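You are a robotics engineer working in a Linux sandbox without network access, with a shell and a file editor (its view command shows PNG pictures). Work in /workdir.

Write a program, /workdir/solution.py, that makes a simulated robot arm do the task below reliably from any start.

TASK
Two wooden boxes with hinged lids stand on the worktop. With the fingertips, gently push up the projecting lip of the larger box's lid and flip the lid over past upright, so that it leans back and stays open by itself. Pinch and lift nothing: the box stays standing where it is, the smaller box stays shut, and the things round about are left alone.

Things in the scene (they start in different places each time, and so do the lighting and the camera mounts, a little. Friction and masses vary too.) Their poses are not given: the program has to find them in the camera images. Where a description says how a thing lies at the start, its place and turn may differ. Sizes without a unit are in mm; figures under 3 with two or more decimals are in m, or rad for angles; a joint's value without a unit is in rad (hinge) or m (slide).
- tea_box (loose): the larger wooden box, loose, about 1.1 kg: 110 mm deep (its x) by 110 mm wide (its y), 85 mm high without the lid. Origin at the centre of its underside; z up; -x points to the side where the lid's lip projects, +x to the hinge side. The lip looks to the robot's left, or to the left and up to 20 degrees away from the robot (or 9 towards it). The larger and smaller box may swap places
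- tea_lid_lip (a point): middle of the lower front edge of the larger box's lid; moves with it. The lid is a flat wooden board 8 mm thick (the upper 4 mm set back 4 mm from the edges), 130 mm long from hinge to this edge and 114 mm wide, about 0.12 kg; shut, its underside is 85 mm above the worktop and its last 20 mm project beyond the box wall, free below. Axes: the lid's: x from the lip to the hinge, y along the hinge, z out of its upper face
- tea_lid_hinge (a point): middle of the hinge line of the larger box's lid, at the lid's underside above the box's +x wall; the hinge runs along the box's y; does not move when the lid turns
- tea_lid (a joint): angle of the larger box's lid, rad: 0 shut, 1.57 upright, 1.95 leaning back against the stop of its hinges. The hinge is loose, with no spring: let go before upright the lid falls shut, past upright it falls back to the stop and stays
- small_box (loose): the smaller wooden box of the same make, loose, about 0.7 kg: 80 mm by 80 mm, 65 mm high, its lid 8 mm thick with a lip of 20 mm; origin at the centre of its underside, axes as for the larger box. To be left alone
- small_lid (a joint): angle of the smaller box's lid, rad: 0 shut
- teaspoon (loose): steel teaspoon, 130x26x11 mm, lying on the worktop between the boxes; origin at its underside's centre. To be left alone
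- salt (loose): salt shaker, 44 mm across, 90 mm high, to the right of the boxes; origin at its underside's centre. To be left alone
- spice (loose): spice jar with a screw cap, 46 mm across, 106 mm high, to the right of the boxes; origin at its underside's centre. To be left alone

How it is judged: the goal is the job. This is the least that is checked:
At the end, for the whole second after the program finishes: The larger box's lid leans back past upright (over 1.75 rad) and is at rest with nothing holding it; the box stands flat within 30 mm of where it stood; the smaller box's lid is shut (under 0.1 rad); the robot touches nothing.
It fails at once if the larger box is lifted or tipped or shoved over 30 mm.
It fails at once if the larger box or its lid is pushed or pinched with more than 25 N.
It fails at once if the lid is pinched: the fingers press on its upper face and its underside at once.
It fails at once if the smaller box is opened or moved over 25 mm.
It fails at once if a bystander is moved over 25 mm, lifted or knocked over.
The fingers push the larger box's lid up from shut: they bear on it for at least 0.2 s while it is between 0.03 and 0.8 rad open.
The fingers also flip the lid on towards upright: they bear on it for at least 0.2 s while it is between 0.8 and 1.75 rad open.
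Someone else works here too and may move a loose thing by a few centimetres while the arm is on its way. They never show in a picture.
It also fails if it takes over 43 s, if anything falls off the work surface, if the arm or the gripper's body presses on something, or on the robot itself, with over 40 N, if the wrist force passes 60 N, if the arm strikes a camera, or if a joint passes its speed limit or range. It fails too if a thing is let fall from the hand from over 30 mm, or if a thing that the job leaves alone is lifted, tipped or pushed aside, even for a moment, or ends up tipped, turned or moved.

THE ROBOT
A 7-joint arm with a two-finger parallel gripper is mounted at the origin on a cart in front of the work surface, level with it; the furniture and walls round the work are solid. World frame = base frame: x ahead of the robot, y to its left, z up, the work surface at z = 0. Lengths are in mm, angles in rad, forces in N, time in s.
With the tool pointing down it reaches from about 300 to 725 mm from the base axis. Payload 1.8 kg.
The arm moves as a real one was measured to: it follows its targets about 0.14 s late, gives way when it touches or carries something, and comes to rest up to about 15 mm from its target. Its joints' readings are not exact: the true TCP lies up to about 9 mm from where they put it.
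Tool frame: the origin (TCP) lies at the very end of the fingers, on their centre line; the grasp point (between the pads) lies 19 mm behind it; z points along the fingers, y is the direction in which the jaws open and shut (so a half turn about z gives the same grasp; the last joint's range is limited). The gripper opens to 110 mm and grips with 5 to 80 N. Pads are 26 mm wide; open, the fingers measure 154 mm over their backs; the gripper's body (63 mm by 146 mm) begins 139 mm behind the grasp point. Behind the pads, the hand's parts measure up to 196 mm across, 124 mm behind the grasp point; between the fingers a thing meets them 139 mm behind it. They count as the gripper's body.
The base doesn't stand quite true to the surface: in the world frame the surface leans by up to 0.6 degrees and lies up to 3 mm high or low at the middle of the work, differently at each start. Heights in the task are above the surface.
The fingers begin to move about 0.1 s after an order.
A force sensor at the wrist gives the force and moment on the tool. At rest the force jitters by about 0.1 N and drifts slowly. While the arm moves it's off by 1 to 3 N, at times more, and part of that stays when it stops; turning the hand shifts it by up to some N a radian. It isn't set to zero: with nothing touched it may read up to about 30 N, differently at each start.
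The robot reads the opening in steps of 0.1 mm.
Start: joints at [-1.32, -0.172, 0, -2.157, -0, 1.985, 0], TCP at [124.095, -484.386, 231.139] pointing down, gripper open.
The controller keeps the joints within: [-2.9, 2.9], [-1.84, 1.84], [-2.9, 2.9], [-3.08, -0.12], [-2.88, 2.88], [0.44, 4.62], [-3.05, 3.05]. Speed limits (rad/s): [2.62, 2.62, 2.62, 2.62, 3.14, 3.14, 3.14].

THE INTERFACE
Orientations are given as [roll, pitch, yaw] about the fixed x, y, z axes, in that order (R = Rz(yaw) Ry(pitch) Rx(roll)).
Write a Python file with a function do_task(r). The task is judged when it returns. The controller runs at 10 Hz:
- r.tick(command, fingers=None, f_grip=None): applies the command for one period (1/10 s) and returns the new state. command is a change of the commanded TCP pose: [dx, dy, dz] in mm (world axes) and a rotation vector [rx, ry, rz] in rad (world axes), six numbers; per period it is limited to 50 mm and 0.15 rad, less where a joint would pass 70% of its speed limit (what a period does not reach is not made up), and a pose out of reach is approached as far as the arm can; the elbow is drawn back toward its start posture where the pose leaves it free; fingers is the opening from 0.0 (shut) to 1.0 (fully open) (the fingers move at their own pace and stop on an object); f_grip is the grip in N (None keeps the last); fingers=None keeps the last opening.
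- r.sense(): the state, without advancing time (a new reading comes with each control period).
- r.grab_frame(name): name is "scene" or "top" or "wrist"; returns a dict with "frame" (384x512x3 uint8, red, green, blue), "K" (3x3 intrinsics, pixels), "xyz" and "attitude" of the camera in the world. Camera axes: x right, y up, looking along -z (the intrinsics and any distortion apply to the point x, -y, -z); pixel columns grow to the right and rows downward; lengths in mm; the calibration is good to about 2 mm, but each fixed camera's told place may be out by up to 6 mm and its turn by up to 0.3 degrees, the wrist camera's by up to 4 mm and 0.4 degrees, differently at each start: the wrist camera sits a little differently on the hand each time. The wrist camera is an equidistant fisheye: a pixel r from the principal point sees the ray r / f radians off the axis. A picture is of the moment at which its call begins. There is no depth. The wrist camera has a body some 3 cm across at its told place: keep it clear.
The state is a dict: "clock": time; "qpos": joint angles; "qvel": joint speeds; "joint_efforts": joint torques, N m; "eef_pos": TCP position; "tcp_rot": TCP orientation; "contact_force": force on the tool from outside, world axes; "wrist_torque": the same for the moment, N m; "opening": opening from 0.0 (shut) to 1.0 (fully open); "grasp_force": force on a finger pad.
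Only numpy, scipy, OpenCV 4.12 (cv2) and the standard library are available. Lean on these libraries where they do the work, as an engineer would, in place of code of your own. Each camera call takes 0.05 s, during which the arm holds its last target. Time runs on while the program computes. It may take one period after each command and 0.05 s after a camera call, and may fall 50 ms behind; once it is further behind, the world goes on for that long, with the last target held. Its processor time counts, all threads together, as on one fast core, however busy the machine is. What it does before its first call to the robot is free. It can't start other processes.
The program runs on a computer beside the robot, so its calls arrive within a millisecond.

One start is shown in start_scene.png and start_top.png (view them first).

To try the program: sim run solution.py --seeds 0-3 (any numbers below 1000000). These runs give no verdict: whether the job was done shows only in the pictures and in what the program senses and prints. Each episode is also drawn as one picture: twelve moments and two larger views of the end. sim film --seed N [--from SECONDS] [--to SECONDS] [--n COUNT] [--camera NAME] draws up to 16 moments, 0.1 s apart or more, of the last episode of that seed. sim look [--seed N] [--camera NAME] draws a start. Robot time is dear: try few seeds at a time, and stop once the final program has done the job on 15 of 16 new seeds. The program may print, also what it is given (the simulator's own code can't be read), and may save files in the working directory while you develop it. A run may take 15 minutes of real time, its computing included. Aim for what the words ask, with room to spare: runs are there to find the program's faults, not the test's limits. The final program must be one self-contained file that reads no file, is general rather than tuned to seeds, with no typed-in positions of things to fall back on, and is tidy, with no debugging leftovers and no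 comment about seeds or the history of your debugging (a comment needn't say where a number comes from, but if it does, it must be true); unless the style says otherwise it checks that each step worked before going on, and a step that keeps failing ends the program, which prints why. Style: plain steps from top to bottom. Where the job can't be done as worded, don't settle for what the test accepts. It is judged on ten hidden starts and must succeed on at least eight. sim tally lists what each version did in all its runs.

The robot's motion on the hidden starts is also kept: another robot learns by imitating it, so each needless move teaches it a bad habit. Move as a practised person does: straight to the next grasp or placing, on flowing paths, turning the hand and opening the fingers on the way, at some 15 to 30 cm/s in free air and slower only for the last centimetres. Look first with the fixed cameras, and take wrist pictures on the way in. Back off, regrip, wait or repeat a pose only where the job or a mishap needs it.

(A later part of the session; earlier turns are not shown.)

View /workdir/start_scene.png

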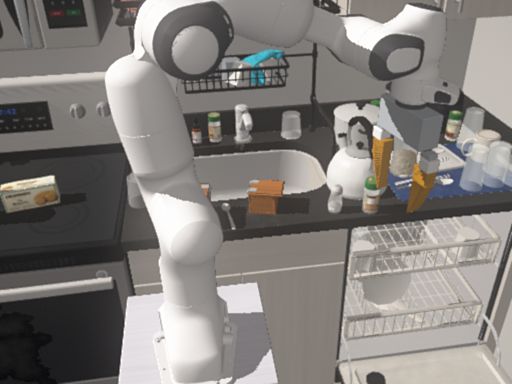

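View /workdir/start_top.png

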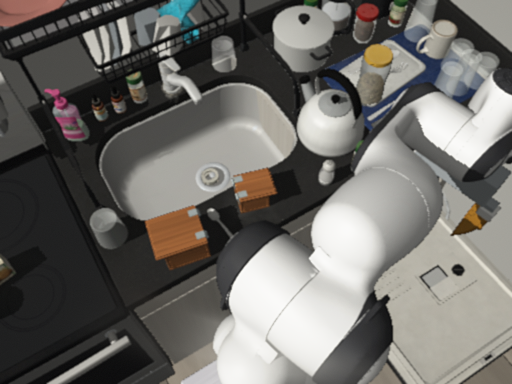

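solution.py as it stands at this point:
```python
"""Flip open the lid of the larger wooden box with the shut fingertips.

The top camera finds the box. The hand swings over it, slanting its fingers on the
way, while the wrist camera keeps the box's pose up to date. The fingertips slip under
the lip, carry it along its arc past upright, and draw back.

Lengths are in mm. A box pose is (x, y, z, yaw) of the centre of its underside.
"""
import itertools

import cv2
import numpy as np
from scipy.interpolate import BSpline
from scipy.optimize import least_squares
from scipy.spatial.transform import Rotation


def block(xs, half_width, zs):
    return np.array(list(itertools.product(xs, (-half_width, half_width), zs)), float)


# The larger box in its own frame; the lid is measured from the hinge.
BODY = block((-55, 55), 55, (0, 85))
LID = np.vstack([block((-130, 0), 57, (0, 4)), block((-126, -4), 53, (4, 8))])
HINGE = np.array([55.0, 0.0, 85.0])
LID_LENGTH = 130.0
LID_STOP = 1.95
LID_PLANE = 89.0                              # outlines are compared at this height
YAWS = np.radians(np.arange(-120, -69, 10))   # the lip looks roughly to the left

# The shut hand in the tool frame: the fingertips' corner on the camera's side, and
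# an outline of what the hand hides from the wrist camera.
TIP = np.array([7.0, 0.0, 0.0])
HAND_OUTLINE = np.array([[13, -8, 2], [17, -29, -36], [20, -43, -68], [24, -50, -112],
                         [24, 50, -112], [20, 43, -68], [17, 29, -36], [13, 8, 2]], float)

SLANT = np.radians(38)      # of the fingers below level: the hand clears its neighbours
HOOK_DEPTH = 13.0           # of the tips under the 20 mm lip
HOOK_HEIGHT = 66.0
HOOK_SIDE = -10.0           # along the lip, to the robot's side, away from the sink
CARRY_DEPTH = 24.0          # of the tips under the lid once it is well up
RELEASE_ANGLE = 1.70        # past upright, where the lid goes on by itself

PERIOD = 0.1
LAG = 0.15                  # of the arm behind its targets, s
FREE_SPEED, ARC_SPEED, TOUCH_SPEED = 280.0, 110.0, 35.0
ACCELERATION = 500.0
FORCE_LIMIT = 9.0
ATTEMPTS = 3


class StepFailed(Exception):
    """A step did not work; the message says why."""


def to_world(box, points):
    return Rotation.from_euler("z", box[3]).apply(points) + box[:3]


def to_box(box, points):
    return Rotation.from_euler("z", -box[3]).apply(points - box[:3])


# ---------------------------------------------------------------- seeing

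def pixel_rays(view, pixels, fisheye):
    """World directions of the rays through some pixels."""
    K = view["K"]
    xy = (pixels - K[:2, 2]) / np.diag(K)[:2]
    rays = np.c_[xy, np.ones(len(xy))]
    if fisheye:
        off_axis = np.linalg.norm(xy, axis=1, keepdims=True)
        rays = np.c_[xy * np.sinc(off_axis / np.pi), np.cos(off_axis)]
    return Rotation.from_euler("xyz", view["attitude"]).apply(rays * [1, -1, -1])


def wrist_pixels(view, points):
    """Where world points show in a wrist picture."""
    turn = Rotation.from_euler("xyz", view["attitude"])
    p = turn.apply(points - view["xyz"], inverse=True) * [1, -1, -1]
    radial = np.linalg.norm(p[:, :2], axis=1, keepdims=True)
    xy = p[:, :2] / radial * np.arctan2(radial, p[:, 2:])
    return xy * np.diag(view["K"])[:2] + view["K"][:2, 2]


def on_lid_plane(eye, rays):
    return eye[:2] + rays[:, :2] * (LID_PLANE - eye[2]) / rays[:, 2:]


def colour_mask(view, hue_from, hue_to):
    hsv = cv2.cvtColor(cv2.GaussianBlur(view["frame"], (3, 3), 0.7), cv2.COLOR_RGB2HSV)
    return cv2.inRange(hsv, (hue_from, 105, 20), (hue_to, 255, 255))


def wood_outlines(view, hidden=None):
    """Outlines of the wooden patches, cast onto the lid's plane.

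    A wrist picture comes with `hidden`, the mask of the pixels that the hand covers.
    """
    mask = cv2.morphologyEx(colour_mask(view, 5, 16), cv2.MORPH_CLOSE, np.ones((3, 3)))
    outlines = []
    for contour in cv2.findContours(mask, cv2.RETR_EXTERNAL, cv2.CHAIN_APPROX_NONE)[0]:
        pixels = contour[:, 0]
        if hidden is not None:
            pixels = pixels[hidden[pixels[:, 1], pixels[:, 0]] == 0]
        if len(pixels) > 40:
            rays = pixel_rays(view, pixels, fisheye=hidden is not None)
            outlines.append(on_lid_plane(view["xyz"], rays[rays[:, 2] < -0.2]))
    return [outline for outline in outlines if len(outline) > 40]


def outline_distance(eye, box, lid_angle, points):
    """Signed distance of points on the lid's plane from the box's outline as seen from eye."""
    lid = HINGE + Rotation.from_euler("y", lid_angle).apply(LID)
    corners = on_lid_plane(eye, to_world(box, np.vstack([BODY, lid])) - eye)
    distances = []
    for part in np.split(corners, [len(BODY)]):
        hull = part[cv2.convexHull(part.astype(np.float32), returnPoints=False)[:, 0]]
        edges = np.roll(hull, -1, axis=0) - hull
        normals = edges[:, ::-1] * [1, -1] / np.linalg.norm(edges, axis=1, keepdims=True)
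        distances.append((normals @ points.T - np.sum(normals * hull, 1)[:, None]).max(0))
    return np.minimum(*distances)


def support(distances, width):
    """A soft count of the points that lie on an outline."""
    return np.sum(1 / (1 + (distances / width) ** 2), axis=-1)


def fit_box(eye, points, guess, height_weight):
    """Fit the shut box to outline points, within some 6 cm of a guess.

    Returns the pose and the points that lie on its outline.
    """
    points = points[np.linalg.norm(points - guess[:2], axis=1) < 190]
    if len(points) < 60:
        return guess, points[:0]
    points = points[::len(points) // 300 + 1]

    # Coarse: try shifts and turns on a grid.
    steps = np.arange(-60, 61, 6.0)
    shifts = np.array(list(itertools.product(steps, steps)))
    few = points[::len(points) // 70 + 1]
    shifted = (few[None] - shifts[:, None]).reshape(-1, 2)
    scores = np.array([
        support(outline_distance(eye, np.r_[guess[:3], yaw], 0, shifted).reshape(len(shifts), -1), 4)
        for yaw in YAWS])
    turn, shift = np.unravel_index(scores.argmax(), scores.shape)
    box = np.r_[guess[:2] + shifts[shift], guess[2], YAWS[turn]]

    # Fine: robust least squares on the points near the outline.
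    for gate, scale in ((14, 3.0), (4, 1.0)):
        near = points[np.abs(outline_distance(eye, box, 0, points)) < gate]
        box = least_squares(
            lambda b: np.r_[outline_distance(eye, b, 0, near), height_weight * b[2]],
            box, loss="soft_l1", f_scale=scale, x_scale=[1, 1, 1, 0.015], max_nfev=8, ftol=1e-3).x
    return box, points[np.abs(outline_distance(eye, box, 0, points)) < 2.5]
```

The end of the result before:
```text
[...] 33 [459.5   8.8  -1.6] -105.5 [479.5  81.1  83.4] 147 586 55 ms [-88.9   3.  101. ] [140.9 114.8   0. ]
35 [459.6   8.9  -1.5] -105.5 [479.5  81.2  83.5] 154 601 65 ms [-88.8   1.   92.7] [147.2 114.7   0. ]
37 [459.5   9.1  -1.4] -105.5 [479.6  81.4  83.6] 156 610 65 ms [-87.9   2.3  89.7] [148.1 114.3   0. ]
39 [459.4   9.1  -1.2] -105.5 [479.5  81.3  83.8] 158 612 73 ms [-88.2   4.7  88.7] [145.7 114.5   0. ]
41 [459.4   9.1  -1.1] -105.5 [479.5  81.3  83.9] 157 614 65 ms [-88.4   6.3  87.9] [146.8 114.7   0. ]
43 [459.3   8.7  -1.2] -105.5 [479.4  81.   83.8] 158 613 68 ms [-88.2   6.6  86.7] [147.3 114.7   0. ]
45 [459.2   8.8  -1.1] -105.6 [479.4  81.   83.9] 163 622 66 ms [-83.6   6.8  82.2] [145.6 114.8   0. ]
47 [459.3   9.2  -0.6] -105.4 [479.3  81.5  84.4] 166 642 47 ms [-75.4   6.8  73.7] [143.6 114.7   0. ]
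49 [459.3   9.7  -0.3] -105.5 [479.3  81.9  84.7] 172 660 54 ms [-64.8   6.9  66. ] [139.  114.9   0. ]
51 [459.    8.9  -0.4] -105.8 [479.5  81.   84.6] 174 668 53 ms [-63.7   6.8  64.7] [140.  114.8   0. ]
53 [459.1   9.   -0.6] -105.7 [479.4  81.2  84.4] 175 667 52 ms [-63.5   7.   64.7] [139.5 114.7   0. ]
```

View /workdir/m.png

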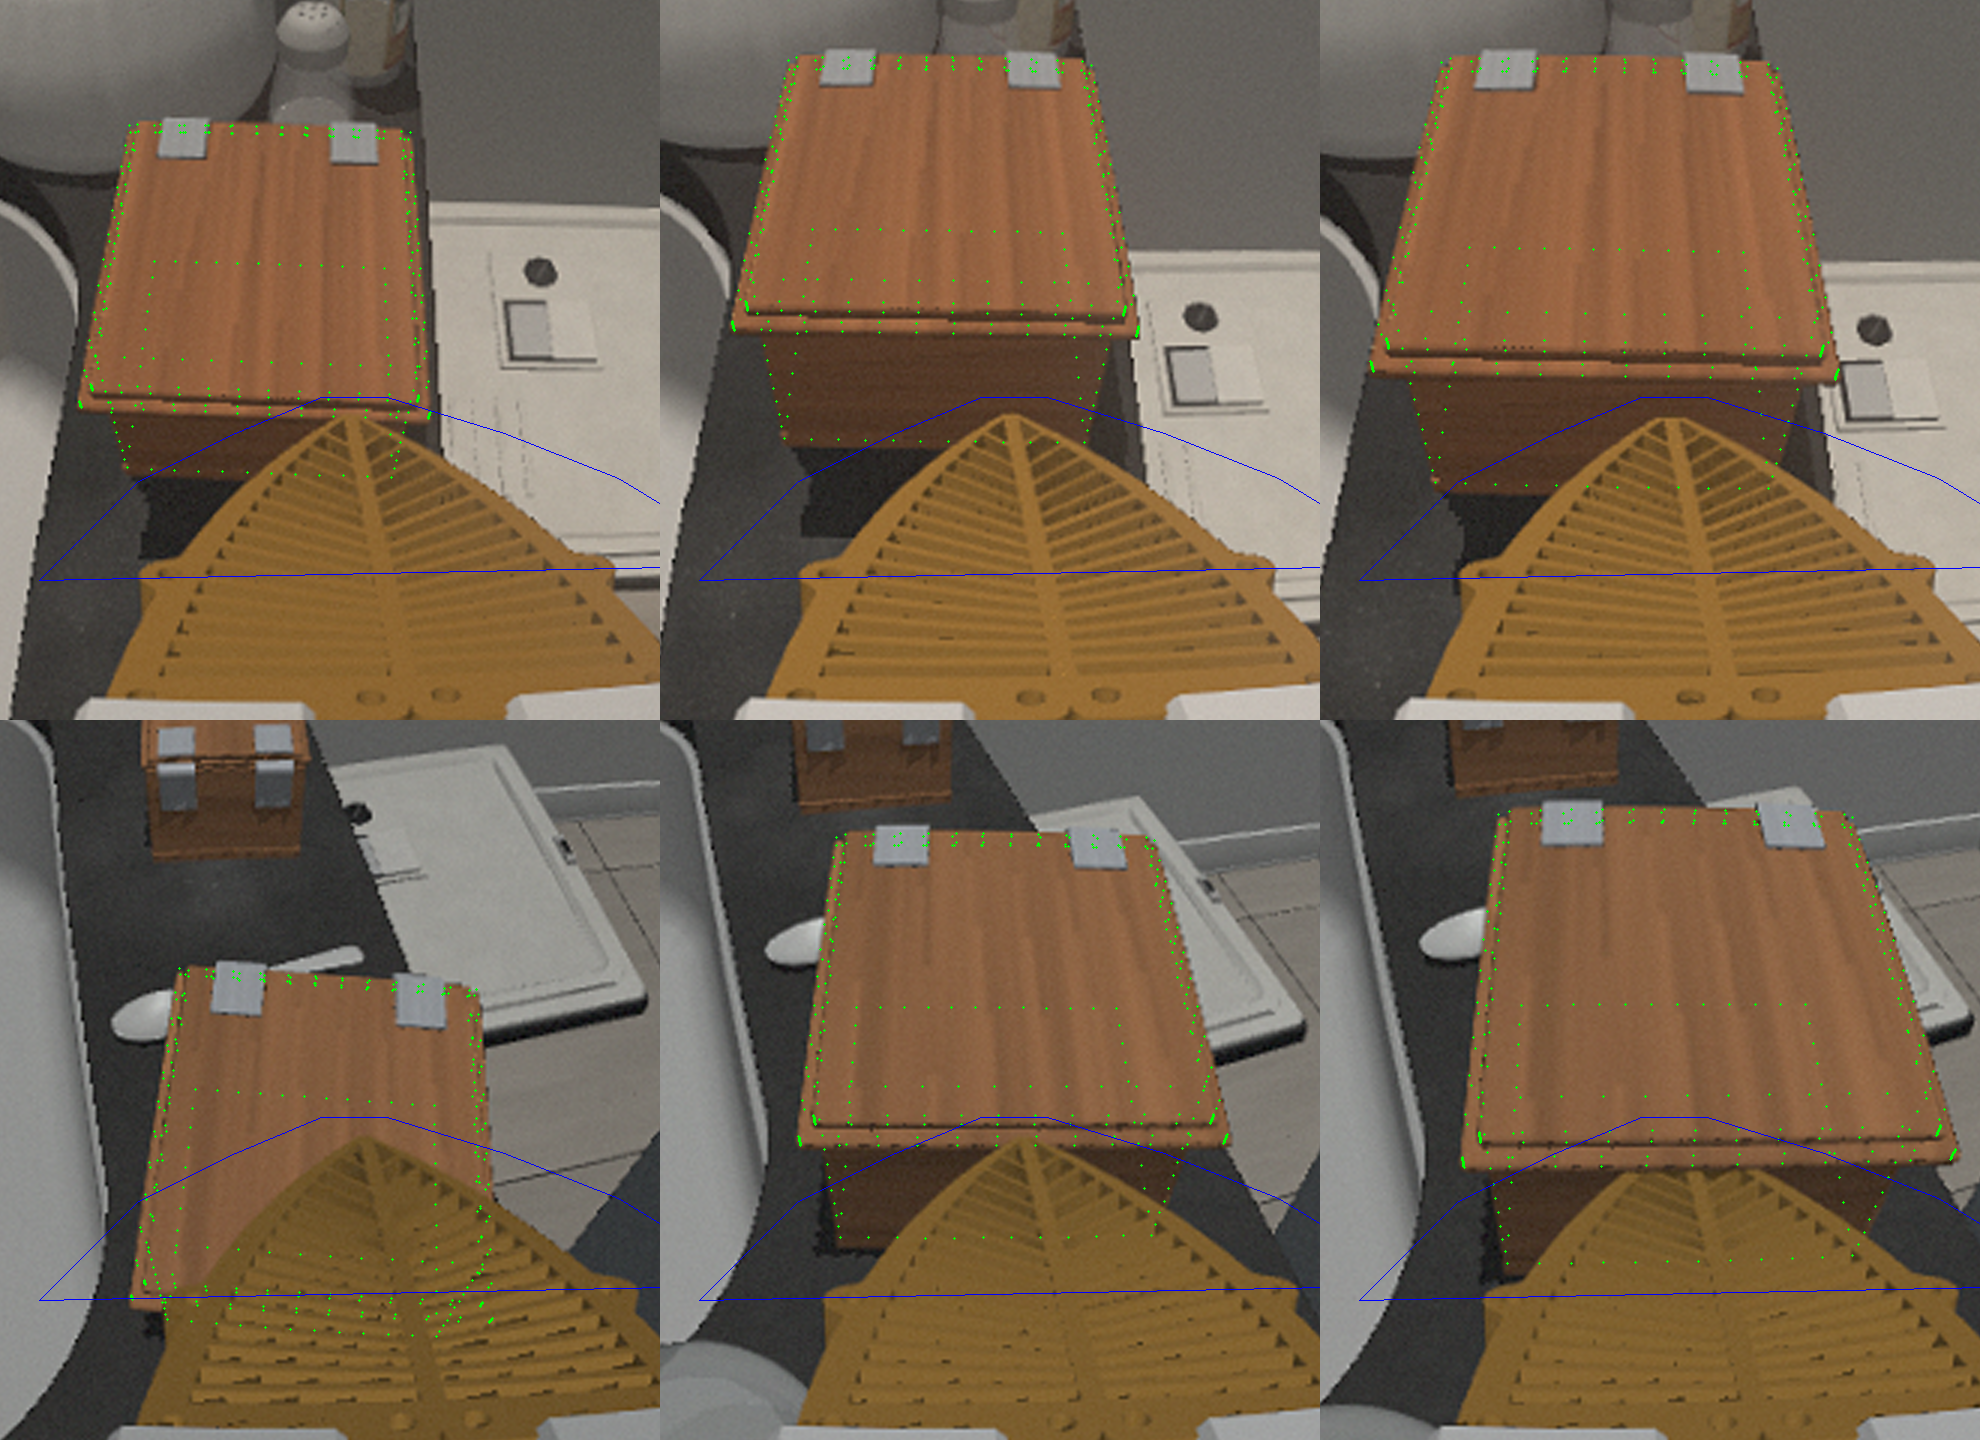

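```bash
cd /workdir; cat > solution.py <<'E'
"""Flip open the lid of the larger wooden box with the shut fingertips.

The top camera finds the box. The hand swings over it, slanting its fingers on the
way, while the wrist camera keeps the box's pose up to date. The fingertips slip under
the lip, carry it along its arc past upright, and draw back.

Lengths are in mm. A box pose is (x, y, z, yaw) of the centre of its underside.
"""
import itertools

import cv2
import numpy as np
from scipy.interpolate import BSpline, make_interp_spline
from scipy.optimize import least_squares
from scipy.spatial.transform import Rotation


def block(xs, half_width, zs):
    return np.array(list(itertools.product(xs, (-half_width, half_width), zs)), float)


# The larger box in its own frame; the lid is measured from the hinge.
BODY = block((-55, 55), 55, (0, 85))
LID = np.vstack([block((-130, 0), 57, (0, 4)), block((-126, -4), 53, (4, 8))])
HINGE = np.array([55.0, 0.0, 85.0])
LID_LENGTH = 130.0
LID_PLANE = 89.0                              # outlines are compared at this height
YAWS = np.radians(np.arange(-119, -70, 12))   # the lip looks roughly to the left

# The shut hand in the tool frame: the fingertips' corner on the camera's side, and
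# an outline, with some margin, of what the fingers hide from the wrist camera.
TIP = np.array([8.5, 0.0, 0.0])
FINGERS = np.array([[14, -7, 2], [15, -25, -36], [16, -40, -68], [16, -52, -122],
                    [16, 52, -122], [16, 40, -68], [15, 25, -36], [14, 7, 2]], float)

# The move, in the box's frame.
SLANT = np.radians(38)          # of the fingers below level, to clear the neighbours
MAX_SWIVEL = np.radians(8)      # of the wrist towards the sink, where other things stand
HOOK_SIDE = -10.0               # along the lip, towards the robot
HOOK_HEIGHT = 68.0
HOOK_DEPTH = 11.0               # of the tips under the 20 mm lip
CARRY_DEPTH = 24.0              # of the tips under the lid once it is well up
LIFT_ANGLE = 0.55               # where the wrist camera checks that the lid has come along
RELEASE_ANGLE = 1.70            # past upright: the lid goes on by itself
SHUT_BELOW, OPEN_ABOVE = 0.12, 1.78

# The arm (s, mm/s, mm/s^2, N).
PERIOD, LAG = 0.1, 0.15
FREE_SPEED, ARC_SPEED, TOUCH_SPEED = 290.0, 120.0, 35.0
SPEED_UP, SLOW_DOWN = 500.0, 260.0
FORCE_LIMIT = 9.0
ATTEMPTS = 3


class StepFailed(Exception):
    """A step did not work; the message says why."""


def yaw_matrix(yaw):
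    c, s = np.cos(yaw), np.sin(yaw)
    return np.array([[c, -s, 0], [s, c, 0], [0, 0, 1]])


def to_world(box, points):
    return points @ yaw_matrix(box[3]).T + box[:3]


def to_box(box, points):
    return (points - box[:3]) @ yaw_matrix(box[3])


def limited(vector, length):
    return vector * length / max(np.linalg.norm(vector), length)


# ---------------------------------------------------------------- pictures

def pixel_rays(view, pixels, fisheye):
    """World directions of the rays through some pixels."""
    xy = (pixels - view["K"][:2, 2]) / np.diag(view["K"])[:2]
    rays = np.c_[xy, np.ones(len(xy))]
    if fisheye:
        off_axis = np.linalg.norm(xy, axis=1, keepdims=True)
        rays = np.c_[xy * np.sinc(off_axis / np.pi), np.cos(off_axis)]
    return Rotation.from_euler("xyz", view["attitude"]).apply(rays * [1, -1, -1])


def wrist_pixels(view, points):
    """Where world points show in a wrist picture."""
    turn = Rotation.from_euler("xyz", view["attitude"])
    p = turn.apply(points - view["xyz"], inverse=True) * [1, -1, -1]
    radial = np.linalg.norm(p[:, :2], axis=1, keepdims=True)
    xy = p[:, :2] / radial * np.arctan2(radial, p[:, 2:])
    return xy * np.diag(view["K"])[:2] + view["K"][:2, 2]


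def on_lid_plane(eye, rays):
    return eye[:2] + rays[:, :2] * (LID_PLANE - eye[2]) / rays[:, 2:]


def colour_mask(view, hue_from, hue_to):
    hsv = cv2.cvtColor(cv2.GaussianBlur(view["frame"], (3, 3), 0.7), cv2.COLOR_RGB2HSV)
    return cv2.inRange(hsv, (hue_from, 110, 20), (hue_to, 255, 255))


def wood_contours(view):
    mask = cv2.morphologyEx(colour_mask(view, 5, 16), cv2.MORPH_CLOSE, np.ones((3, 3)))
    contours = cv2.findContours(mask, cv2.RETR_EXTERNAL, cv2.CHAIN_APPROX_NONE)[0]
    return [contour[:, 0] for contour in contours if len(contour) > 40]


def wrist_outline(view, state):
    """Points on the lid's plane that outline the wood in a wrist picture, hand left out."""
    hand = Rotation.from_euler("xyz", state["tcp_rot"])
    fingers = wrist_pixels(view, hand.apply(FINGERS) + state["eef_pos"]).astype(np.int32)
    hidden = cv2.fillPoly(np.zeros(view["frame"].shape[:2], np.uint8), [fingers], 1)
    hidden[fingers[:, 1].max() - 8:] = 1
    pixels = np.vstack([fingers[:1] + [0, 10], *wood_contours(view)])
    pixels = pixels[hidden[pixels[:, 1], pixels[:, 0]] == 0]
    if len(pixels) == 0:
        return np.empty((0, 2))
    rays = pixel_rays(view, pixels, fisheye=True)
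    return on_lid_plane(view["xyz"], rays[rays[:, 2] < -0.2])


def seen_tip(view, state):
    """The fingertips in the tool frame as the wrist camera sees them.

    Steering this point cancels most of the error in the camera's mounting.
    """
    hand = Rotation.from_euler("xyz", state["tcp_rot"])
    tip = hand.apply(TIP) + state["eef_pos"]
    left, top = wrist_pixels(view, tip[None])[0].astype(int) - 14
    rows, columns = np.nonzero(cv2.medianBlur(colour_mask(view, 16, 28), 3)[top:top + 29, left:left + 29])
    if len(rows) < 20 or rows.min() == 0:
        return None
    pixel = [left + columns[rows <= rows.min() + 2].mean(), top + rows.min() - 0.5]
    ray = pixel_rays(view, np.array([pixel]), fisheye=True)[0]
    seen = view["xyz"] + ray * np.linalg.norm(tip - view["xyz"])
    return hand.apply(seen - state["eef_pos"], inverse=True)


# ---------------------------------------------------------------- the box in pictures

def outline_distance(eye, box, points, lid=LID):
    """Signed distance of points on the lid's plane from the box's outline as seen from eye."""
    distances = []
    for part in (BODY, HINGE + lid):
        corners = on_lid_plane(eye, to_world(box, part) - eye)
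        hull = corners[cv2.convexHull(corners.astype(np.float32), returnPoints=False)[:, 0]]
        edges = np.roll(hull, -1, axis=0) - hull
        normals = edges[:, ::-1] * [1, -1] / np.linalg.norm(edges, axis=1, keepdims=True)
        distances.append((normals @ points.T - np.sum(normals * hull, 1)[:, None]).max(0))
    return np.minimum(*distances)


def support(distances, width):
    """A soft count of the points that lie on an outline."""
    return np.sum(1 / (1 + (distances / width) ** 2), axis=-1)


def fit_box(eye, points, guess, height_weight):
    """The pose of the shut box within some 6 cm of a guess, or None if it isn't seen there."""
    points = points[np.linalg.norm(points - guess[:2], axis=1) < 190]
    if len(points) < 80:
        return None
    points = points[::len(points) // 300 + 1]

    # Coarse: try shifts and turns on a grid.
    shifts = np.array(list(itertools.product(np.arange(-64, 65, 8.0), repeat=2)))
    shifted = (points[None, ::len(points) // 60 + 1] - shifts[:, None]).reshape(-1, 2)
    distances = np.array([outline_distance(eye, np.r_[guess[:3], yaw], shifted) for yaw in YAWS])
    scores = support(distances.reshape(len(YAWS), len(shifts), -1), 5.0)
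    turn, shift = np.unravel_index(scores.argmax(), scores.shape)
    box = np.r_[guess[:2] + shifts[shift], guess[2], YAWS[turn]]

    # Fine: robust least squares on the points near the outline.
    for gate in (15.0, 4.0):
        near = points[np.abs(outline_distance(eye, box, points)) < gate]
        box = least_squares(lambda b: np.r_[outline_distance(eye, b, near), height_weight * b[2]],
                            box, loss="soft_l1", f_scale=gate / 4, x_scale=[1, 1, 1, 0.015],
                            max_nfev=6, ftol=1e-2).x

    # A true fit has both sides and most of the length on its outline, and little inside.
    distances = outline_distance(eye, box, points)
    on_outline = points[np.abs(distances) < 3.5]
    if len(on_outline) < 50 or np.sum(distances < -3.5) > 0.6 * len(on_outline):
        return None
    length, width = np.ptp(on_outline @ yaw_matrix(box[3])[:2, :2], axis=0)
    return box if length > 80 and width > 100 and abs(box[2]) < 18 else None


def find_box(view):
    """The larger box in the top picture: the largest wooden patch within the arm's reach."""
    outlines = [on_lid_plane(view["xyz"], pixel_rays(view, contour, fisheye=False))
                for contour in wood_contours(view)]
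    outlines = [o for o in outlines if o[:, 0].mean() > 250 and np.linalg.norm(o.mean(0)) < 725]
    if not outlines:
        return None
    largest = max(outlines, key=lambda o: cv2.contourArea(o.astype(np.float32)))
    return fit_box(view["xyz"], largest, np.r_[largest.mean(0), 0, 0], height_weight=20.0)


def lid_angle(view, state, box):
    """The lid's angle that best explains the outline in a wrist picture."""
    points = wrist_outline(view, state)
    angles = np.arange(0, 2.05, 0.05)
    scores = [support(outline_distance(view["xyz"], box, points, turn.apply(LID)), 2.5)
              for turn in Rotation.from_euler("y", angles)]
    return angles[np.argmax(scores)]


# ---------------------------------------------------------------- the arm

class Arm:
    """Leads the fingertips along paths, and trims away the arm's own offset as it goes."""

    def __init__(self, r):
        self.r = r
        self.state = r.sense()
        self.tip = TIP
        self.hand = Rotation.from_euler("xyz", self.state["tcp_rot"])
        self.times = [self.state["clock"] - 1.0]
        self.targets = [np.array(self.state["eef_pos"])]
        self.trail = [self.tip_position()]
        self.force_zero = np.array(self.state["contact_force"])
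        self.force_limit = FORCE_LIMIT
        self.speed = 0.0

    def tip_position(self):
        return self.state["eef_pos"] + Rotation.from_euler("xyz", self.state["tcp_rot"]).apply(self.tip)

    def step(self, point, hand):
        """One period with the fingertips sent to a point and the hand to an orientation."""
        target = point - hand.apply(self.tip)
        due = [np.interp(self.state["clock"] - LAG, self.times, axis) for axis in np.transpose(self.targets)]
        trim = limited(0.3 * (due - self.state["eef_pos"]), 4.0)
        command = np.r_[target - self.targets[-1] + trim, (hand * self.hand.inv()).as_rotvec()]
        self.state = self.r.tick(command, fingers=0.0, f_grip=10.0)
        self.times += [self.state["clock"] - 0.99 * PERIOD, self.state["clock"]]
        self.targets += [self.targets[-1], target]
        self.trail.append(point)
        self.hand = hand
        force = np.linalg.norm(self.state["contact_force"] - self.force_zero)
        if force > self.force_limit:
            raise StepFailed(f"the hand met something with {force:.0f} N")

    def pace(self, distance_left, top_speed, end_speed):
        """How far to go in the next period."""
        braking = np.sqrt(end_speed ** 2 + 2 * SLOW_DOWN * max(distance_left - 15, 0))
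        self.speed = min(top_speed, braking, self.speed + SPEED_UP * PERIOD)
        return min(self.speed * PERIOD, distance_left)

    def follow(self, points, top_speed, end_speed):
        """Go on from the last target through some points, without turning the hand."""
        points = np.vstack([self.trail[-1], points])
        lengths, distinct = np.unique(path_lengths(points), return_index=True)
        path = make_interp_spline(lengths, points[distinct], k=1)
        done = 0.0
        while lengths[-1] - done > 0.4 * self.speed * PERIOD + 0.1:
            done += self.pace(lengths[-1] - done, top_speed, end_speed)
            self.step(path(done), self.hand)

    def hold(self):
        self.step(self.trail[-1], self.hand)


def path_lengths(points):
    return np.r_[0, np.cumsum(np.linalg.norm(np.diff(points, axis=0), axis=1))]


# ---------------------------------------------------------------- paths

def hand_orientation(box):
    """Fingers slanting down towards the hinge, side by side, the camera above them."""
    heading = max(box[3], -np.pi / 2 - MAX_SWIVEL)
    return Rotation.from_euler("xyz", [np.pi, SLANT - np.pi / 2, heading])


def approach_path(start, box, depth):
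    """One curve round the base, over the box, down in front of the lip and in under it."""
    lip = HINGE[0] - LID_LENGTH
    last = to_world(box, np.array([[lip - 62, HOOK_SIDE, 205],
                                   [lip - 52, HOOK_SIDE, 105],
                                   [lip - 20, HOOK_SIDE, HOOK_HEIGHT],
                                   [lip + depth, HOOK_SIDE, HOOK_HEIGHT]]))
    middle = (start + last[0]) / 2
    radius = (np.linalg.norm(start[:2]) + np.linalg.norm(last[0, :2])) / 2
    middle[:2] *= radius / np.linalg.norm(middle[:2])
    curve = BSpline([0, 0, 0, 0, 0.45, 0.75, 1, 1, 1, 1], np.vstack([start, middle, last]), 3)
    return curve(np.linspace(0, 1, 200))


def lid_path(box, angle_from, angle_to, depth):
    """Where the fingertips carry the lid between two angles.

    At first the lip rests on the slanting fingers and rides along without sliding;
    once the lid is steeper than they are, their tips bear on its underside.
    """
    angles = np.linspace(angle_from, angle_to, 30)
    slope = np.maximum(angles, SLANT)
    under = np.interp(angles, [0.1, 0.9], [depth / np.cos(SLANT), CARRY_DEPTH])
    x = HINGE[0] - LID_LENGTH * np.cos(angles) + under * np.cos(slope)
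    z = HINGE[2] + LID_LENGTH * np.sin(angles) - under * np.sin(slope)
    return to_world(box, np.c_[x, np.full_like(x, HOOK_SIDE), z])


# ---------------------------------------------------------------- steps

def reach_under_lip(r, arm, box, depth):
    """Swing in and slip the fingertips under the lip; keeps `box` up to date in place."""
    start, start_hand = arm.trail[-1], arm.hand
    aim = box.copy()
    progress, ticks, last_seen = 0.0, 0, -np.inf
    left = np.inf
    while left > 1.0 or np.linalg.norm(box[:3] - aim[:3]) > 1.5:
        # The box may be moved meanwhile: keep looking, and bend the path to where it is.
        if left < 230 and ticks % 2 == 0:
            view = r.grab_frame("wrist")
            if arm.tip is TIP and left > 60:
                tip = seen_tip(view, arm.state)
                arm.tip = TIP if tip is None else tip
            seen = fit_box(view["xyz"], wrist_outline(view, arm.state), box, height_weight=0.2)
            if seen is not None:
                box[:], last_seen = seen, ticks
        if left < 80 and ticks - last_seen > 5:
            raise StepFailed("the wrist camera does not see the shut box")
        if ticks > 90:
            raise StepFailed("the box does not keep still")
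        aim += np.r_[limited(0.6 * (box - aim)[:3], 10.0), np.clip(0.6 * (box - aim)[3], -0.03, 0.03)]

        path = approach_path(start, aim, depth)
        lengths = path_lengths(path)
        done = np.interp(progress, np.arange(len(path)), lengths)
        if left < 110 and np.linalg.norm(box[:3] - aim[:3]) > 6:
            arm.speed = 0.0
        else:
            done += arm.pace(lengths[-1] - done, FREE_SPEED, TOUCH_SPEED)
        progress = np.interp(done, lengths, np.arange(len(path)))
        left = lengths[-1] - done

        turned = np.sin(np.pi / 2 * min(done / (lengths[-1] - 70), 1))
        turn = (hand_orientation(aim) * start_hand.inv()).as_rotvec()
        if left > 110:      # still in free air
            arm.force_zero += 0.3 * (arm.state["contact_force"] - arm.force_zero)
            del arm.trail[:-1]
        arm.step(np.array([np.interp(done, lengths, axis) for axis in path.T]),
                 Rotation.from_rotvec(turned * turn) * start_hand)
        ticks += 1

    for _ in range(12):
        miss = to_box(box, arm.tip_position()) - to_box(box, arm.trail[-1])
        if abs(miss[0]) < 3 and np.linalg.norm(miss) < 8:
            return
        arm.hold()
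    raise StepFailed("the fingertips did not get under the lip")


def look_at_lid(r, arm, box):
    return lid_angle(r.grab_frame("wrist"), arm.state, box)


def push_lip_up(r, arm, box, depth):
    arm.speed = 0.0
    arm.follow(lid_path(box, 0.0, 0.1, depth), 1.5 * TOUCH_SPEED, ARC_SPEED)
    arm.follow(lid_path(box, 0.1, LIFT_ANGLE, depth), 0.75 * ARC_SPEED, ARC_SPEED)
    if look_at_lid(r, arm, box) < SHUT_BELOW:
        raise StepFailed("the lid did not come up with the fingers")


def flip_lid_over(arm, box, depth):
    arm.follow(lid_path(box, LIFT_ANGLE, RELEASE_ANGLE, depth)[2:], ARC_SPEED, TOUCH_SPEED)
    for _ in range(5):
        if np.linalg.norm(arm.tip_position() - arm.trail[-1]) < 5:
            break
        arm.hold()


def draw_back(r, arm, box):
    """Take the fingers clear; returns the lid's angle once the lid is at rest."""
    arm.speed = 0.0
    arm.follow(arm.trail[-1] + arm.hand.apply([0, 0, -45]), ARC_SPEED, TOUCH_SPEED)
    angle = look_at_lid(r, arm, box)
    for _ in range(6):
        arm.hold()
        arm.hold()
        before, angle = angle, look_at_lid(r, arm, box)
        if abs(angle - before) < 0.06:
            break
    return angle


def back_out(r, arm, box):
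    """After a mishap, go back the way the fingers came, unless they are above the shut lid."""
    arm.speed = 0.0
    above_lid = to_box(box, arm.tip_position())[2] > HINGE[2] + 35
    if len(arm.trail) > 3 and not (above_lid and look_at_lid(r, arm, box) < SHUT_BELOW):
        way_back = arm.trail[-3::-1]
        arm.force_limit = 2 * FORCE_LIMIT
        arm.step(way_back[0], arm.hand)
        arm.follow(way_back, 2 * TOUCH_SPEED, TOUCH_SPEED)
        arm.force_limit = FORCE_LIMIT


def do_task(r):
    box = find_box(r.grab_frame("top"))
    if box is None:
        print("Stopped: the top camera does not see the larger box.")
        return
    arm = Arm(r)

    for attempt in range(ATTEMPTS):
        depth = HOOK_DEPTH + 2.0 * attempt
        try:
            reach_under_lip(r, arm, box, depth)
            push_lip_up(r, arm, box, depth)
            flip_lid_over(arm, box, depth)
            angle = draw_back(r, arm, box)
            if angle < SHUT_BELOW:
                raise StepFailed("the lid fell shut again")
        except StepFailed as why:
            print(f"Attempt {attempt + 1} failed: {why}.")
            try:
                back_out(r, arm, box)
            except StepFailed as why:
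                print(f"Stopped while backing out: {why}.")
                return
            continue
        if angle > OPEN_ABOVE:
            print(f"The lid leans back by itself at {angle:.2f} rad.")
        else:
            print(f"Stopped: the lid seems to stand at {angle:.2f} rad, short of its stop.")
        return
    print(f"Stopped: the lid is not open after {ATTEMPTS} attempts.")
E
cat > off.py <<'E'
import pickle,glob,time,sys
from solution import *
np.set_printoptions(precision=1,suppress=True,linewidth=200)
rng=np.random.default_rng(0)
for f in sorted(glob.glob('d/p_*')): print(find_box(pickle.load(open(f,'rb'))['top']))
for f in sorted(glob.glob('d/t_*')):
    D=pickle.load(open(f,'rb')); print(D['b'],find_box(D['top']))
    for i,v in D['frames']:
        s=D['log'][i][2]
        if i<17: continue
        if i<54:
            t=time.process_time()
            o=wrist_outline(v,s); b=fit_box(v['xyz'],o,D['b'],0.2)
            t=time.process_time()-t
            rs=[fit_box(v['xyz'],o,D['b']+np.r_[rng.uniform(-42,42,2),0,0],0.2) for _ in range(12)]
            print(i,b,'%.0f ms'%(t*1e3),seen_tip(v,s),'none',sum(x is None for x in rs),'spread',np.ptp([x for x in rs if x is not None] or [[0]],axis=0))
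            if b is not None: B=b
        else:
            t=time.process_time();a=lid_angle(v,s,B);t=time.process_time()-t
            p=to_box(B,s['eef_pos']+Rotation.from_euler('xyz',s['tcp_rot']).apply(TIP))
            print(i,'angle %.2f'%a,'tip angle %.2f'%np.arctan2(p[2]-85,55-p[0]),'%.0f ms'%(t*1e3))
    T=np.array([l[2]['clock'] for l in D['log']]);C=np.array([l[0] for l in D['log']]);M=np.array([l[2]['eef_pos'] for l in D['log']])
    tt=np.c_[T[1:]-.099,T[1:]].ravel();cc=np.stack([C[:-1],C[1:]],1).reshape(-1,3)
    for lag in(.08,.1,.12,.14,.16,.18): 
        e=M-np.array([np.interp(T-lag,tt,a) for a in cc.T]).T; print(lag,'%.2f %.2f'%(e.std(0).mean(),np.diff(e,axis=0).std()))
for b in ([460,-330,0,-1.55],[460,60,0,-1.9]):
    b=np.array(b);p=approach_path(np.array([124,-484,231.]),b,11);L=path_lengths(p)
    print(np.c_[L[-1]-L,p,to_box(b,p)][::-10])
E
OMP_NUM_THREADS=1 OPENBLAS_NUM_THREADS=1 python3 off.py
```

```text
[456.8  30.8  -0.   -1.9]
[ 463.3 -341.5   -0.    -1.6]
[ 446.1 -328.7   -0.    -1.5]
[462.5   7.   -0.   -1.9]
[ 445.9 -328.4    0.    -1.5] [ 446.  -328.6   -0.    -1.5]
17 [ 462.1 -334.7   -0.9   -1.5] 32 ms [ 9.9 -1.6  0.6] none 0 spread [0.  0.1 0.2 0. ]
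19 [ 461.8 -334.7    0.4   -1.5] 28 ms [ 9.9 -1.7  0.6] none 0 spread [0.4 0.5 1.7 0. ]
21 [ 462.2 -334.6    0.6   -1.5] 36 ms [10.6 -2.3  0.9] none 0 spread [0.3 0.3 1.7 0. ]
23 [ 462.3 -335.1   -0.6   -1.5] 36 ms [ 9.9 -1.1  0.6] none 0 spread [0.1 0.3 1.2 0. ]
25 [ 462.4 -335.9   -1.6   -1.5] 31 ms [ 9.9 -1.6  0.6] none 0 spread [0.  0.1 0.3 0. ]
27 [ 462.1 -336.6   -2.6   -1.5] 36 ms [ 9.9 -1.6  0.6] none 0 spread [0.  0.2 0.3 0. ]
29 [ 461.8 -336.5   -2.9   -1.5] 35 ms [ 9.9 -1.5  0.6] none 0 spread [0.  0.1 0.7 0. ]
31 [ 461.8 -337.    -3.7   -1.5] 61 ms [10.6 -1.7  0.8] none 0 spread [0.1 0.  0.3 0. ]
33 [ 461.7 -336.9   -3.6   -1.5] 39 ms [ 9.9 -1.6  0.6] none 0 spread [0.1 0.  0.4 0. ]
35 [ 461.6 -336.9   -3.5   -1.5] 35 ms [10.6 -1.7  0.8] none 0 spread [0.  0.1 0.2 0. ]
37 [ 461.5 -336.9   -3.6   -1.6] 32 ms [ 9.9 -1.6  0.6] none 0 spread [0.  0.1 0.5 0. ]
39 [ 461.6 -336.9   -3.5   -1.5] 33 ms [ 9.9 -1.4  0.6] none 0 spread [0.1 0.  0.2 0. ]
41 [ 461.5 -337.    -3.4   -1.6] 34 ms [ 9.9 -1.6  0.6] none 0 spread [0.1 0.1 0.5 0. ]
43 [ 461.5 -337.2   -3.7   -1.5] 32 ms [ 9.9 -1.6  0.6] none 0 spread [0.  0.  0.2 0. ]
45 [ 461.5 -336.9   -3.6   -1.5] 35 ms [ 9.9 -1.6  0.6] none 0 spread [0.  0.  0.1 0. ]
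47 [ 461.4 -337.1   -3.4   -1.5] 46 ms [ 9.9 -1.6  0.6] none 0 spread [0. 0. 0. 0.]
49 [ 461.3 -337.    -3.4   -1.5] 33 ms [ 9.9 -1.5  0.6] none 0 spread [0. 0. 0. 0.]
51 [ 461.2 -337.2   -3.4   -1.5] 33 ms [ 9.9 -1.7  0.6] none 0 spread [0.  0.1 0.1 0. ]
53 [ 461.2 -337.2   -3.4   -1.5] 33 ms [ 9.9 -1.7  0.6] none 0 spread [0. 0. 0. 0.]
55 angle 0.00 tip angle -0.10 25 ms
57 angle 0.00 tip angle -0.07 24 ms
58 angle 0.00 tip angle -0.03 24 ms
60 angle 0.05 tip angle 0.03 25 ms
62 angle 0.25 tip angle 0.21 25 ms
64 angle 0.40 tip angle 0.39 26 ms
66 angle 0.50 tip angle 0.52 25 ms
68 angle 0.65 tip angle 0.64 25 ms
70 angle 0.75 tip angle 0.76 27 ms
72 angle 0.85 tip angle 0.87 26 ms
74 angle 1.00 tip angle 0.98 25 ms
76 angle 1.10 tip angle 1.08 26 ms
78 angle 1.20 tip angle 1.20 25 ms
80 angle 1.35 tip angle 1.33 27 ms
82 angle 1.50 tip angle 1.46 25 ms
85 angle 1.75 tip angle 1.61 25 ms
87 angle 1.95 tip angle 1.61 24 ms
89 angle 1.95 tip angle 1.61 24 ms
91 angle 1.95 tip angle 1.61 24 ms
93 angle 1.95 tip angle 1.61 19 ms
0.08 4.29 1.74
0.1 4.43 1.74
0.12 4.55 0.99
0.14 4.81 1.38
0.16 5.28 1.87
0.18 6.00 1.91
[462.1   7.3   0.   -1.9] [462.5   7.   -0.   -1.9]
17 None 6 ms [9.2 2.  0.1] none 12 spread [0]
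19 None 6 ms [9.3 2.  0.1] none 12 spread [0]
21 None 14 ms [9.2 1.6 0.1] none 12 spread [0]
23 None 23 ms [10.   2.1  0.3] none 12 spread [0]
25 None 31 ms [9.9 1.9 0.3] none 12 spread [0]
27 [459.9   8.8  -4.   -1.8] 28 ms [9.9 1.9 0.3] none 0 spread [0. 0. 0. 0.]
29 [459.3   7.5  -2.9  -1.8] 31 ms [9.2 2.  0.1] none 0 spread [ 4.1 14.8  0.1  0. ]
31 [459.3   7.8  -2.5  -1.8] 27 ms [9.9 1.9 0.3] none 0 spread [ 3.8 14.1  0.5  0. ]
33 [459.5   8.5  -1.8  -1.8] 28 ms [9.9 1.9 0.3] none 0 spread [0. 0. 0. 0.]
35 [459.5   8.7  -1.8  -1.8] 29 ms [9.9 1.8 0.3] none 0 spread [0.  0.1 0.1 0. ]
37 [459.5   8.9  -1.6  -1.8] 28 ms [9.9 1.9 0.3] none 0 spread [0.1 0.1 0.2 0. ]
39 [459.4   8.9  -1.5  -1.8] 29 ms [10.   2.2  0.3] none 0 spread [0.2 0.4 0.9 0. ]
41 [459.3   8.6  -1.7  -1.8] 35 ms [10.   2.2  0.3] none 1 spread [0.1 0.4 0.7 0. ]
43 [459.3   8.7  -1.6  -1.8] 32 ms [9.9 1.8 0.3] none 0 spread [0.  0.  0.1 0. ]
45 [459.1   8.6  -1.5  -1.8] 33 ms [9.3 2.1 0.1] none 0 spread [0.  0.1 0.1 0. ]
47 [459.2   9.2  -1.   -1.8] 29 ms [ 6.5  1.7 -0.9] none 0 spread [0.  0.  0.1 0. ]
49 [459.2   9.7  -0.8  -1.8] 30 ms [ 2.2  0.  -2.2] none 0 spread [0.  0.1 0.2 0. ]
51 [459.1   8.8  -0.8  -1.8] 33 ms [ 1.5 -0.4 -2.5] none 0 spread [0.  0.3 0.5 0. ]
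53 [459.    8.8  -0.8  -1.8] 29 ms [ 1.6 -0.1 -2.5] none 0 spread [0.1 0.2 0.1 0. ]
55 angle 0.00 tip angle -0.11 20 ms
57 angle 0.00 tip angle -0.08 20 ms
58 angle 0.05 tip angle -0.05 22 ms
60 angle 0.10 tip angle -0.00 19 ms
62 angle 0.25 tip angle 0.17 20 ms
64 angle 0.40 tip angle 0.34 33 ms
66 angle 0.50 tip angle 0.49 40 ms
68 angle 0.65 tip angle 0.65 38 ms
70 angle 0.80 tip angle 0.80 23 ms
72 angle 0.95 tip angle 0.94 19 ms
74 angle 1.10 tip angle 1.09 24 ms
76 angle 1.25 tip angle 1.23 19 ms
78 angle 1.40 tip angle 1.37 19 ms
80 angle 1.55 tip angle 1.51 19 ms
82 angle 1.70 tip angle 1.64 19 ms
85 angle 1.90 tip angle 1.80 18 ms
87 angle 1.90 tip angle 1.80 19 ms
89 angle 1.90 tip angle 1.80 19 ms
91 angle 1.90 tip angle 1.80 20 ms
93 angle 1.90 tip angle 1.80 19 ms
0.08 5.00 2.47
0.1 4.79 2.49
0.12 4.75 1.37
0.14 5.03 2.16
0.16 5.61 2.97
0.18 6.51 3.01
[[   0.   448.7 -266.2   68.   -64.   -10.    68. ]
 [  16.9  448.3 -249.4   69.9  -80.8  -10.    69.9]
 [  31.4  448.  -236.1   75.3  -94.1  -10.    75.3]
 [  44.6  447.8 -225.7   83.5 -104.5  -10.    83.5]
 [  57.8  447.7 -217.7   93.8 -112.6  -10.    93.8]
 [  71.1  447.5 -211.5  105.7 -118.8  -10.   105.7]
 [  84.8  447.3 -206.8  118.4 -123.4  -10.1  118.4]
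 [  98.3  446.6 -204.2  131.7 -126.1  -10.8  131.7]
 [ 111.7  444.6 -204.1  145.  -126.2  -12.8  145. ]
 [ 125.6  440.9 -207.3  157.8 -123.   -16.5  157.8]
 [ 140.8  434.9 -214.5  169.9 -116.   -22.7  169.9]
 [ 159.1  426.  -226.1  180.6 -104.5  -31.9  180.6]
 [ 181.9  413.5 -242.8  189.8  -88.2  -44.6  189.8]
 [ 209.8  397.  -263.9  197.6  -67.4  -61.6  197.6]
 [ 243.3  375.8 -289.   204.2  -42.8  -83.3  204.2]
 [ 282.5  349.3 -317.3  209.8  -15.  -110.4  209.8]
 [ 327.6  317.  -348.4  214.7   15.4 -143.3  214.7]
 [ 378.8  278.2 -381.6  219.1   47.8 -182.8  219.1]
 [ 436.4  232.5 -416.2  223.2   81.5 -229.3  223.2]
 [ 500.7  179.1 -451.8  227.2  115.9 -283.4  227.2]]
[[   0.   471.2  123.8   68.   -64.   -10.    68. ]
 [  16.9  476.7  139.7   69.9  -80.8  -10.    69.9]
 [  31.4  481.   152.3   75.3  -94.1  -10.    75.3]
 [  44.6  484.3  162.2   83.5 -104.5  -10.    83.5]
 [  57.8  486.9  169.8   93.8 -112.6  -10.    93.8]
 [  71.1  488.9  175.6  105.7 -118.8  -10.   105.7]
 [  84.7  490.5  179.8  118.4 -123.2   -9.9  118.4]
 [  98.1  491.5  181.1  131.7 -124.7   -9.3  131.7]
 [ 111.9  492.   177.6  145.  -121.6   -7.8  145. ]
 [ 128.1  491.8  167.9  157.8 -112.3   -4.8  157.8]
 [ 149.7  490.9  150.1  169.9  -95.2    0.1  169.9]
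 [ 179.3  489.3  122.6  180.6  -68.7    7.5  180.6]
 [ 218.9  486.3   84.2  189.8  -31.4   17.1  189.8]
 [ 268.4  479.7   35.8  197.6   16.6   26.5  197.6]
 [ 327.7  466.9  -21.7  204.2   75.1   33.   204.2]
 [ 396.8  445.3  -87.   209.8  143.9   33.6  209.8]
 [ 476.3  412.2 -159.1  214.7  222.8   25.6  214.7]
 [ 567.4  364.9 -236.9  219.1  311.7    6.   219.1]
 [ 671.8  301.  -319.2  223.2  410.2  -27.9  223.2]
 [ 791.4  217.7 -404.9  227.2  518.3  -79.   227.2]]
```

```bash
cd /workdir; python3 - <<'E'
s=open('solution.py').read()
a=s.index("    # Fine: robust"); b=s.index("    # A true fit")
s=s[:a]+'''    # Fine: square the sides, slide lengthwise to where the ends match best, and polish.
    box = refine_box(eye, box, points, 15.0, height_weight)
    slides = np.outer(np.arange(-50, 51, 2.0), yaw_matrix(box[3])[:2, 0])
    distances = outline_distance(eye, box, (points[None] - slides[:, None]).reshape(-1, 2))
    box[:2] += slides[support(distances.reshape(len(slides), -1), 2.0).argmax()]
    box = refine_box(eye, box, points, 4.0, height_weight)

'''+s[b:]
s=s.replace('''def fit_box(eye''','''def refine_box(eye, box, points, gate, height_weight):
    """Robust least squares on the points within `gate` of the outline."""
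    near = points[np.abs(outline_distance(eye, box, points)) < gate]
    return least_squares(lambda b: np.r_[outline_distance(eye, b, near), height_weight * b[2]],
                         box, loss="soft_l1", f_scale=gate / 4, x_scale=[1, 1, 1, 0.015],
                         max_nfev=6, ftol=1e-2).x


def fit_box(eye''')
s=s.replace('''[fingers[:1] + [0, 10], *wood_contours(view)]''','''[np.empty((0, 2), int), *wood_contours(view)]''')
s=s.replace('''    if len(pixels) == 0:
        return np.empty((0, 2))
''','')
s=s.replace("PERIOD, LAG = 0.1, 0.15","PERIOD, LAG = 0.1, 0.12").replace("TIP = np.array([8.5","TIP = np.array([9.5")
open('solution.py','w').write(s)
E
OMP_NUM_THREADS=1 OPENBLAS_NUM_THREADS=1 python3 off.py | grep -E 'spread'
python3 -c "
from solution import *
import pickle,glob
p=pickle.load(open(sorted(glob.glob('d/p_*'))[0],'rb'));v=p['wrist'];v['frame']=v['frame']*0
o=wrist_outline(v,p['s']);print(o.shape,fit_box(v['xyz'],o,np.zeros(4),1),lid_angle(v,p['s'],np.array([400,0,0,0.])))"
cat > wrap.txt <<'E'

import pickle as _pk,time as _t
_do=do_task;_fit=fit_box;_L=dict(log=[],frames=[],fits=[],ref=[])
def fit_box(*a,**k):
    b=_fit(*a,**k);_L['fits'].append((len(_L['log'])-1,None if b is None else b.copy()));return b
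_step=Arm.step
def _s(self,p,h):
    _L['ref'].append(np.array(p));_L['tip']=self.tip;_step(self,p,h)
Arm.step=_s
class _R:
    def __init__(s,r):s.r=r
    def sense(s):return s.r.sense()
    def tick(s,c,**k):
        st=s.r.tick(c,**k);_L['log'].append((c,None,st));return st
    def grab_frame(s,n):
        f=s.r.grab_frame(n);_L['frames'].append((len(_L['log'])-1,f));return f
def do_task(r):
    _do(_R(r))
    _L['end']=r.grab_frame('top')
    n='d/r_%d.pkl'%_t.time_ns();print(n)
    _pk.dump(_L,open(n,'wb'))
E
cat solution.py wrap.txt > dev.py; sim run dev.py --seeds 0-3
```

```text
17 [ 462.1 -334.7   -0.9   -1.5] 29 ms [10.  -1.6  0.3] none 0 spread [0.  0.1 0.2 0. ]
19 [ 461.8 -334.7    0.6   -1.5] 29 ms [10.  -1.7  0.3] none 0 spread [0.4 0.5 1.9 0. ]
21 [ 462.2 -334.6    0.6   -1.5] 33 ms [10.7 -2.3  0.6] none 0 spread [0.3 0.3 1.8 0. ]
23 [ 462.3 -335.1   -0.6   -1.5] 35 ms [10.  -1.2  0.3] none 0 spread [0.  0.2 0.5 0. ]
25 [ 462.4 -335.9   -1.6   -1.5] 30 ms [10.  -1.6  0.3] none 0 spread [0.  0.1 0.3 0. ]
27 [ 462.1 -336.6   -2.6   -1.5] 34 ms [10.  -1.6  0.3] none 0 spread [0.  0.2 0.4 0. ]
29 [ 461.8 -336.5   -2.9   -1.5] 30 ms [10.  -1.5  0.3] none 0 spread [0.  0.1 0.7 0. ]
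31 [ 461.8 -337.    -3.7   -1.5] 34 ms [10.7 -1.7  0.5] none 0 spread [0.1 0.  0.4 0. ]
33 [ 461.7 -336.9   -3.6   -1.5] 33 ms [10.  -1.6  0.3] none 0 spread [0.1 0.  0.4 0. ]
35 [ 461.6 -336.9   -3.5   -1.5] 38 ms [10.7 -1.7  0.5] none 0 spread [0.  0.  0.1 0. ]
37 [ 461.5 -336.9   -3.6   -1.6] 35 ms [10.  -1.6  0.3] none 0 spread [0.  0.1 0.5 0. ]
39 [ 461.6 -336.9   -3.5   -1.5] 34 ms [10.  -1.5  0.3] none 0 spread [0.  0.  0.1 0. ]
41 [ 461.5 -337.    -3.4   -1.6] 33 ms [10.  -1.6  0.3] none 0 spread [0.1 0.1 0.5 0. ]
43 [ 461.5 -337.2   -3.7   -1.5] 35 ms [10.  -1.6  0.3] none 0 spread [0.  0.  0.2 0. ]
45 [ 461.5 -337.    -3.5   -1.5] 33 ms [10.  -1.6  0.3] none 0 spread [0.  0.  0.1 0. ]
47 [ 461.4 -337.1   -3.4   -1.5] 34 ms [10.  -1.6  0.3] none 0 spread [0.  0.  0.1 0. ]
49 [ 461.3 -337.    -3.4   -1.5] 32 ms [10.  -1.6  0.3] none 0 spread [0. 0. 0. 0.]
51 [ 461.2 -337.2   -3.4   -1.5] 35 ms [10.  -1.8  0.3] none 0 spread [0. 0. 0. 0.]
53 [ 461.2 -337.2   -3.4   -1.5] 35 ms [10.  -1.8  0.3] none 0 spread [0. 0. 0. 0.]
17 None 5 ms [ 9.4  2.  -0.2] none 12 spread [0]
19 None 5 ms [ 9.4  2.  -0.2] none 12 spread [0]
21 None 18 ms [ 9.3  1.6 -0.2] none 12 spread [0]
23 None 22 ms [10.1  2.1  0. ] none 12 spread [0]
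25 None 26 ms [10.1  1.8  0. ] none 12 spread [0]
27 [459.8   8.7  -4.   -1.8] 24 ms [10.   1.8  0. ] none 0 spread [0.  0.1 0.1 0. ]
29 [459.3   7.4  -2.9  -1.8] 27 ms [ 9.3  2.  -0.2] none 0 spread [0.  0.1 0.1 0. ]
31 [459.2   7.7  -2.5  -1.8] 26 ms [10.   1.8  0. ] none 0 spread [0.  0.1 0.  0. ]
33 [459.5   8.5  -1.8  -1.8] 27 ms [10.   1.9  0. ] none 0 spread [0.  0.1 0.  0. ]
35 [459.4   8.7  -1.8  -1.8] 28 ms [10.   1.8  0. ] none 0 spread [0. 0. 0. 0.]
37 [459.5   8.9  -1.6  -1.8] 28 ms [10.   1.9  0. ] none 0 spread [0. 0. 0. 0.]
39 [459.4   8.8  -1.4  -1.8] 27 ms [10.1  2.2  0. ] none 0 spread [0.  0.1 0.1 0. ]
41 [459.3   8.5  -1.6  -1.8] 27 ms [10.1  2.2 -0. ] none 0 spread [0.  0.1 0.1 0. ]
43 [459.3   8.7  -1.6  -1.8] 28 ms [10.   1.8  0. ] none 0 spread [0. 0. 0. 0.]
45 [459.1   8.6  -1.4  -1.8] 28 ms [ 9.4  2.1 -0.2] none 0 spread [0.  0.1 0.1 0. ]
47 [459.2   9.1  -1.   -1.8] 29 ms [ 6.6  1.7 -1.2] none 0 spread [0. 0. 0. 0.]
49 [459.2   9.7  -0.7  -1.8] 29 ms [ 2.4 -0.  -2.5] none 0 spread [0.  0.1 0.2 0. ]
51 [459.1   8.8  -0.8  -1.8] 31 ms [ 1.7 -0.4 -2.8] none 0 spread [0.  0.  0.1 0. ]
53 [459.    8.7  -0.8  -1.8] 30 ms [ 1.7 -0.2 -2.8] none 0 spread [0.1 0.1 0.1 0. ]
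(0, 2) None 0.0
seed 0: ran (9.3 s)
  peaks (forces smoothed over 0.04 s; joint_speed as a share of its limit): {'wrist_N': 1.88, 'joint_speed': 0.49}
  printed:
    The lid leans back by itself at 1.90 rad.
    d/r_1799216131274115362.pkl
seed 1: ran (8.35 s)
  peaks (forces smoothed over 0.04 s; joint_speed as a share of its limit): {'wrist_N': 3.16, 'joint_speed': 0.43}
  printed:
    The lid leans back by itself at 1.95 rad.
    d/r_1799216131346328706.pkl
seed 2: ran (9.4 s)
  peaks (forces smoothed over 0.04 s; joint_speed as a share of its limit): {'wrist_N': 1.88, 'joint_speed': 0.49}
  printed:
    The lid leans back by itself at 1.90 rad.
    d/r_1799216138086079667.pkl
seed 3: ran (1.4 s)
  peaks (forces smoothed over 0.04 s; joint_speed as a share of its limit): {'wrist_N': 0.06, 'joint_speed': 0.0}
  printed:
    Stopped: the top camera does not see the larger box.
    d/r_1799216119700776712.pkl
seed 0 drawn, picture: /workdir/pics/film_10_0.png
seed 1 drawn, picture: /workdir/pics/film_10_1.png
seed 2 drawn, picture: /workdir/pics/film_10_2.png
4 run
```

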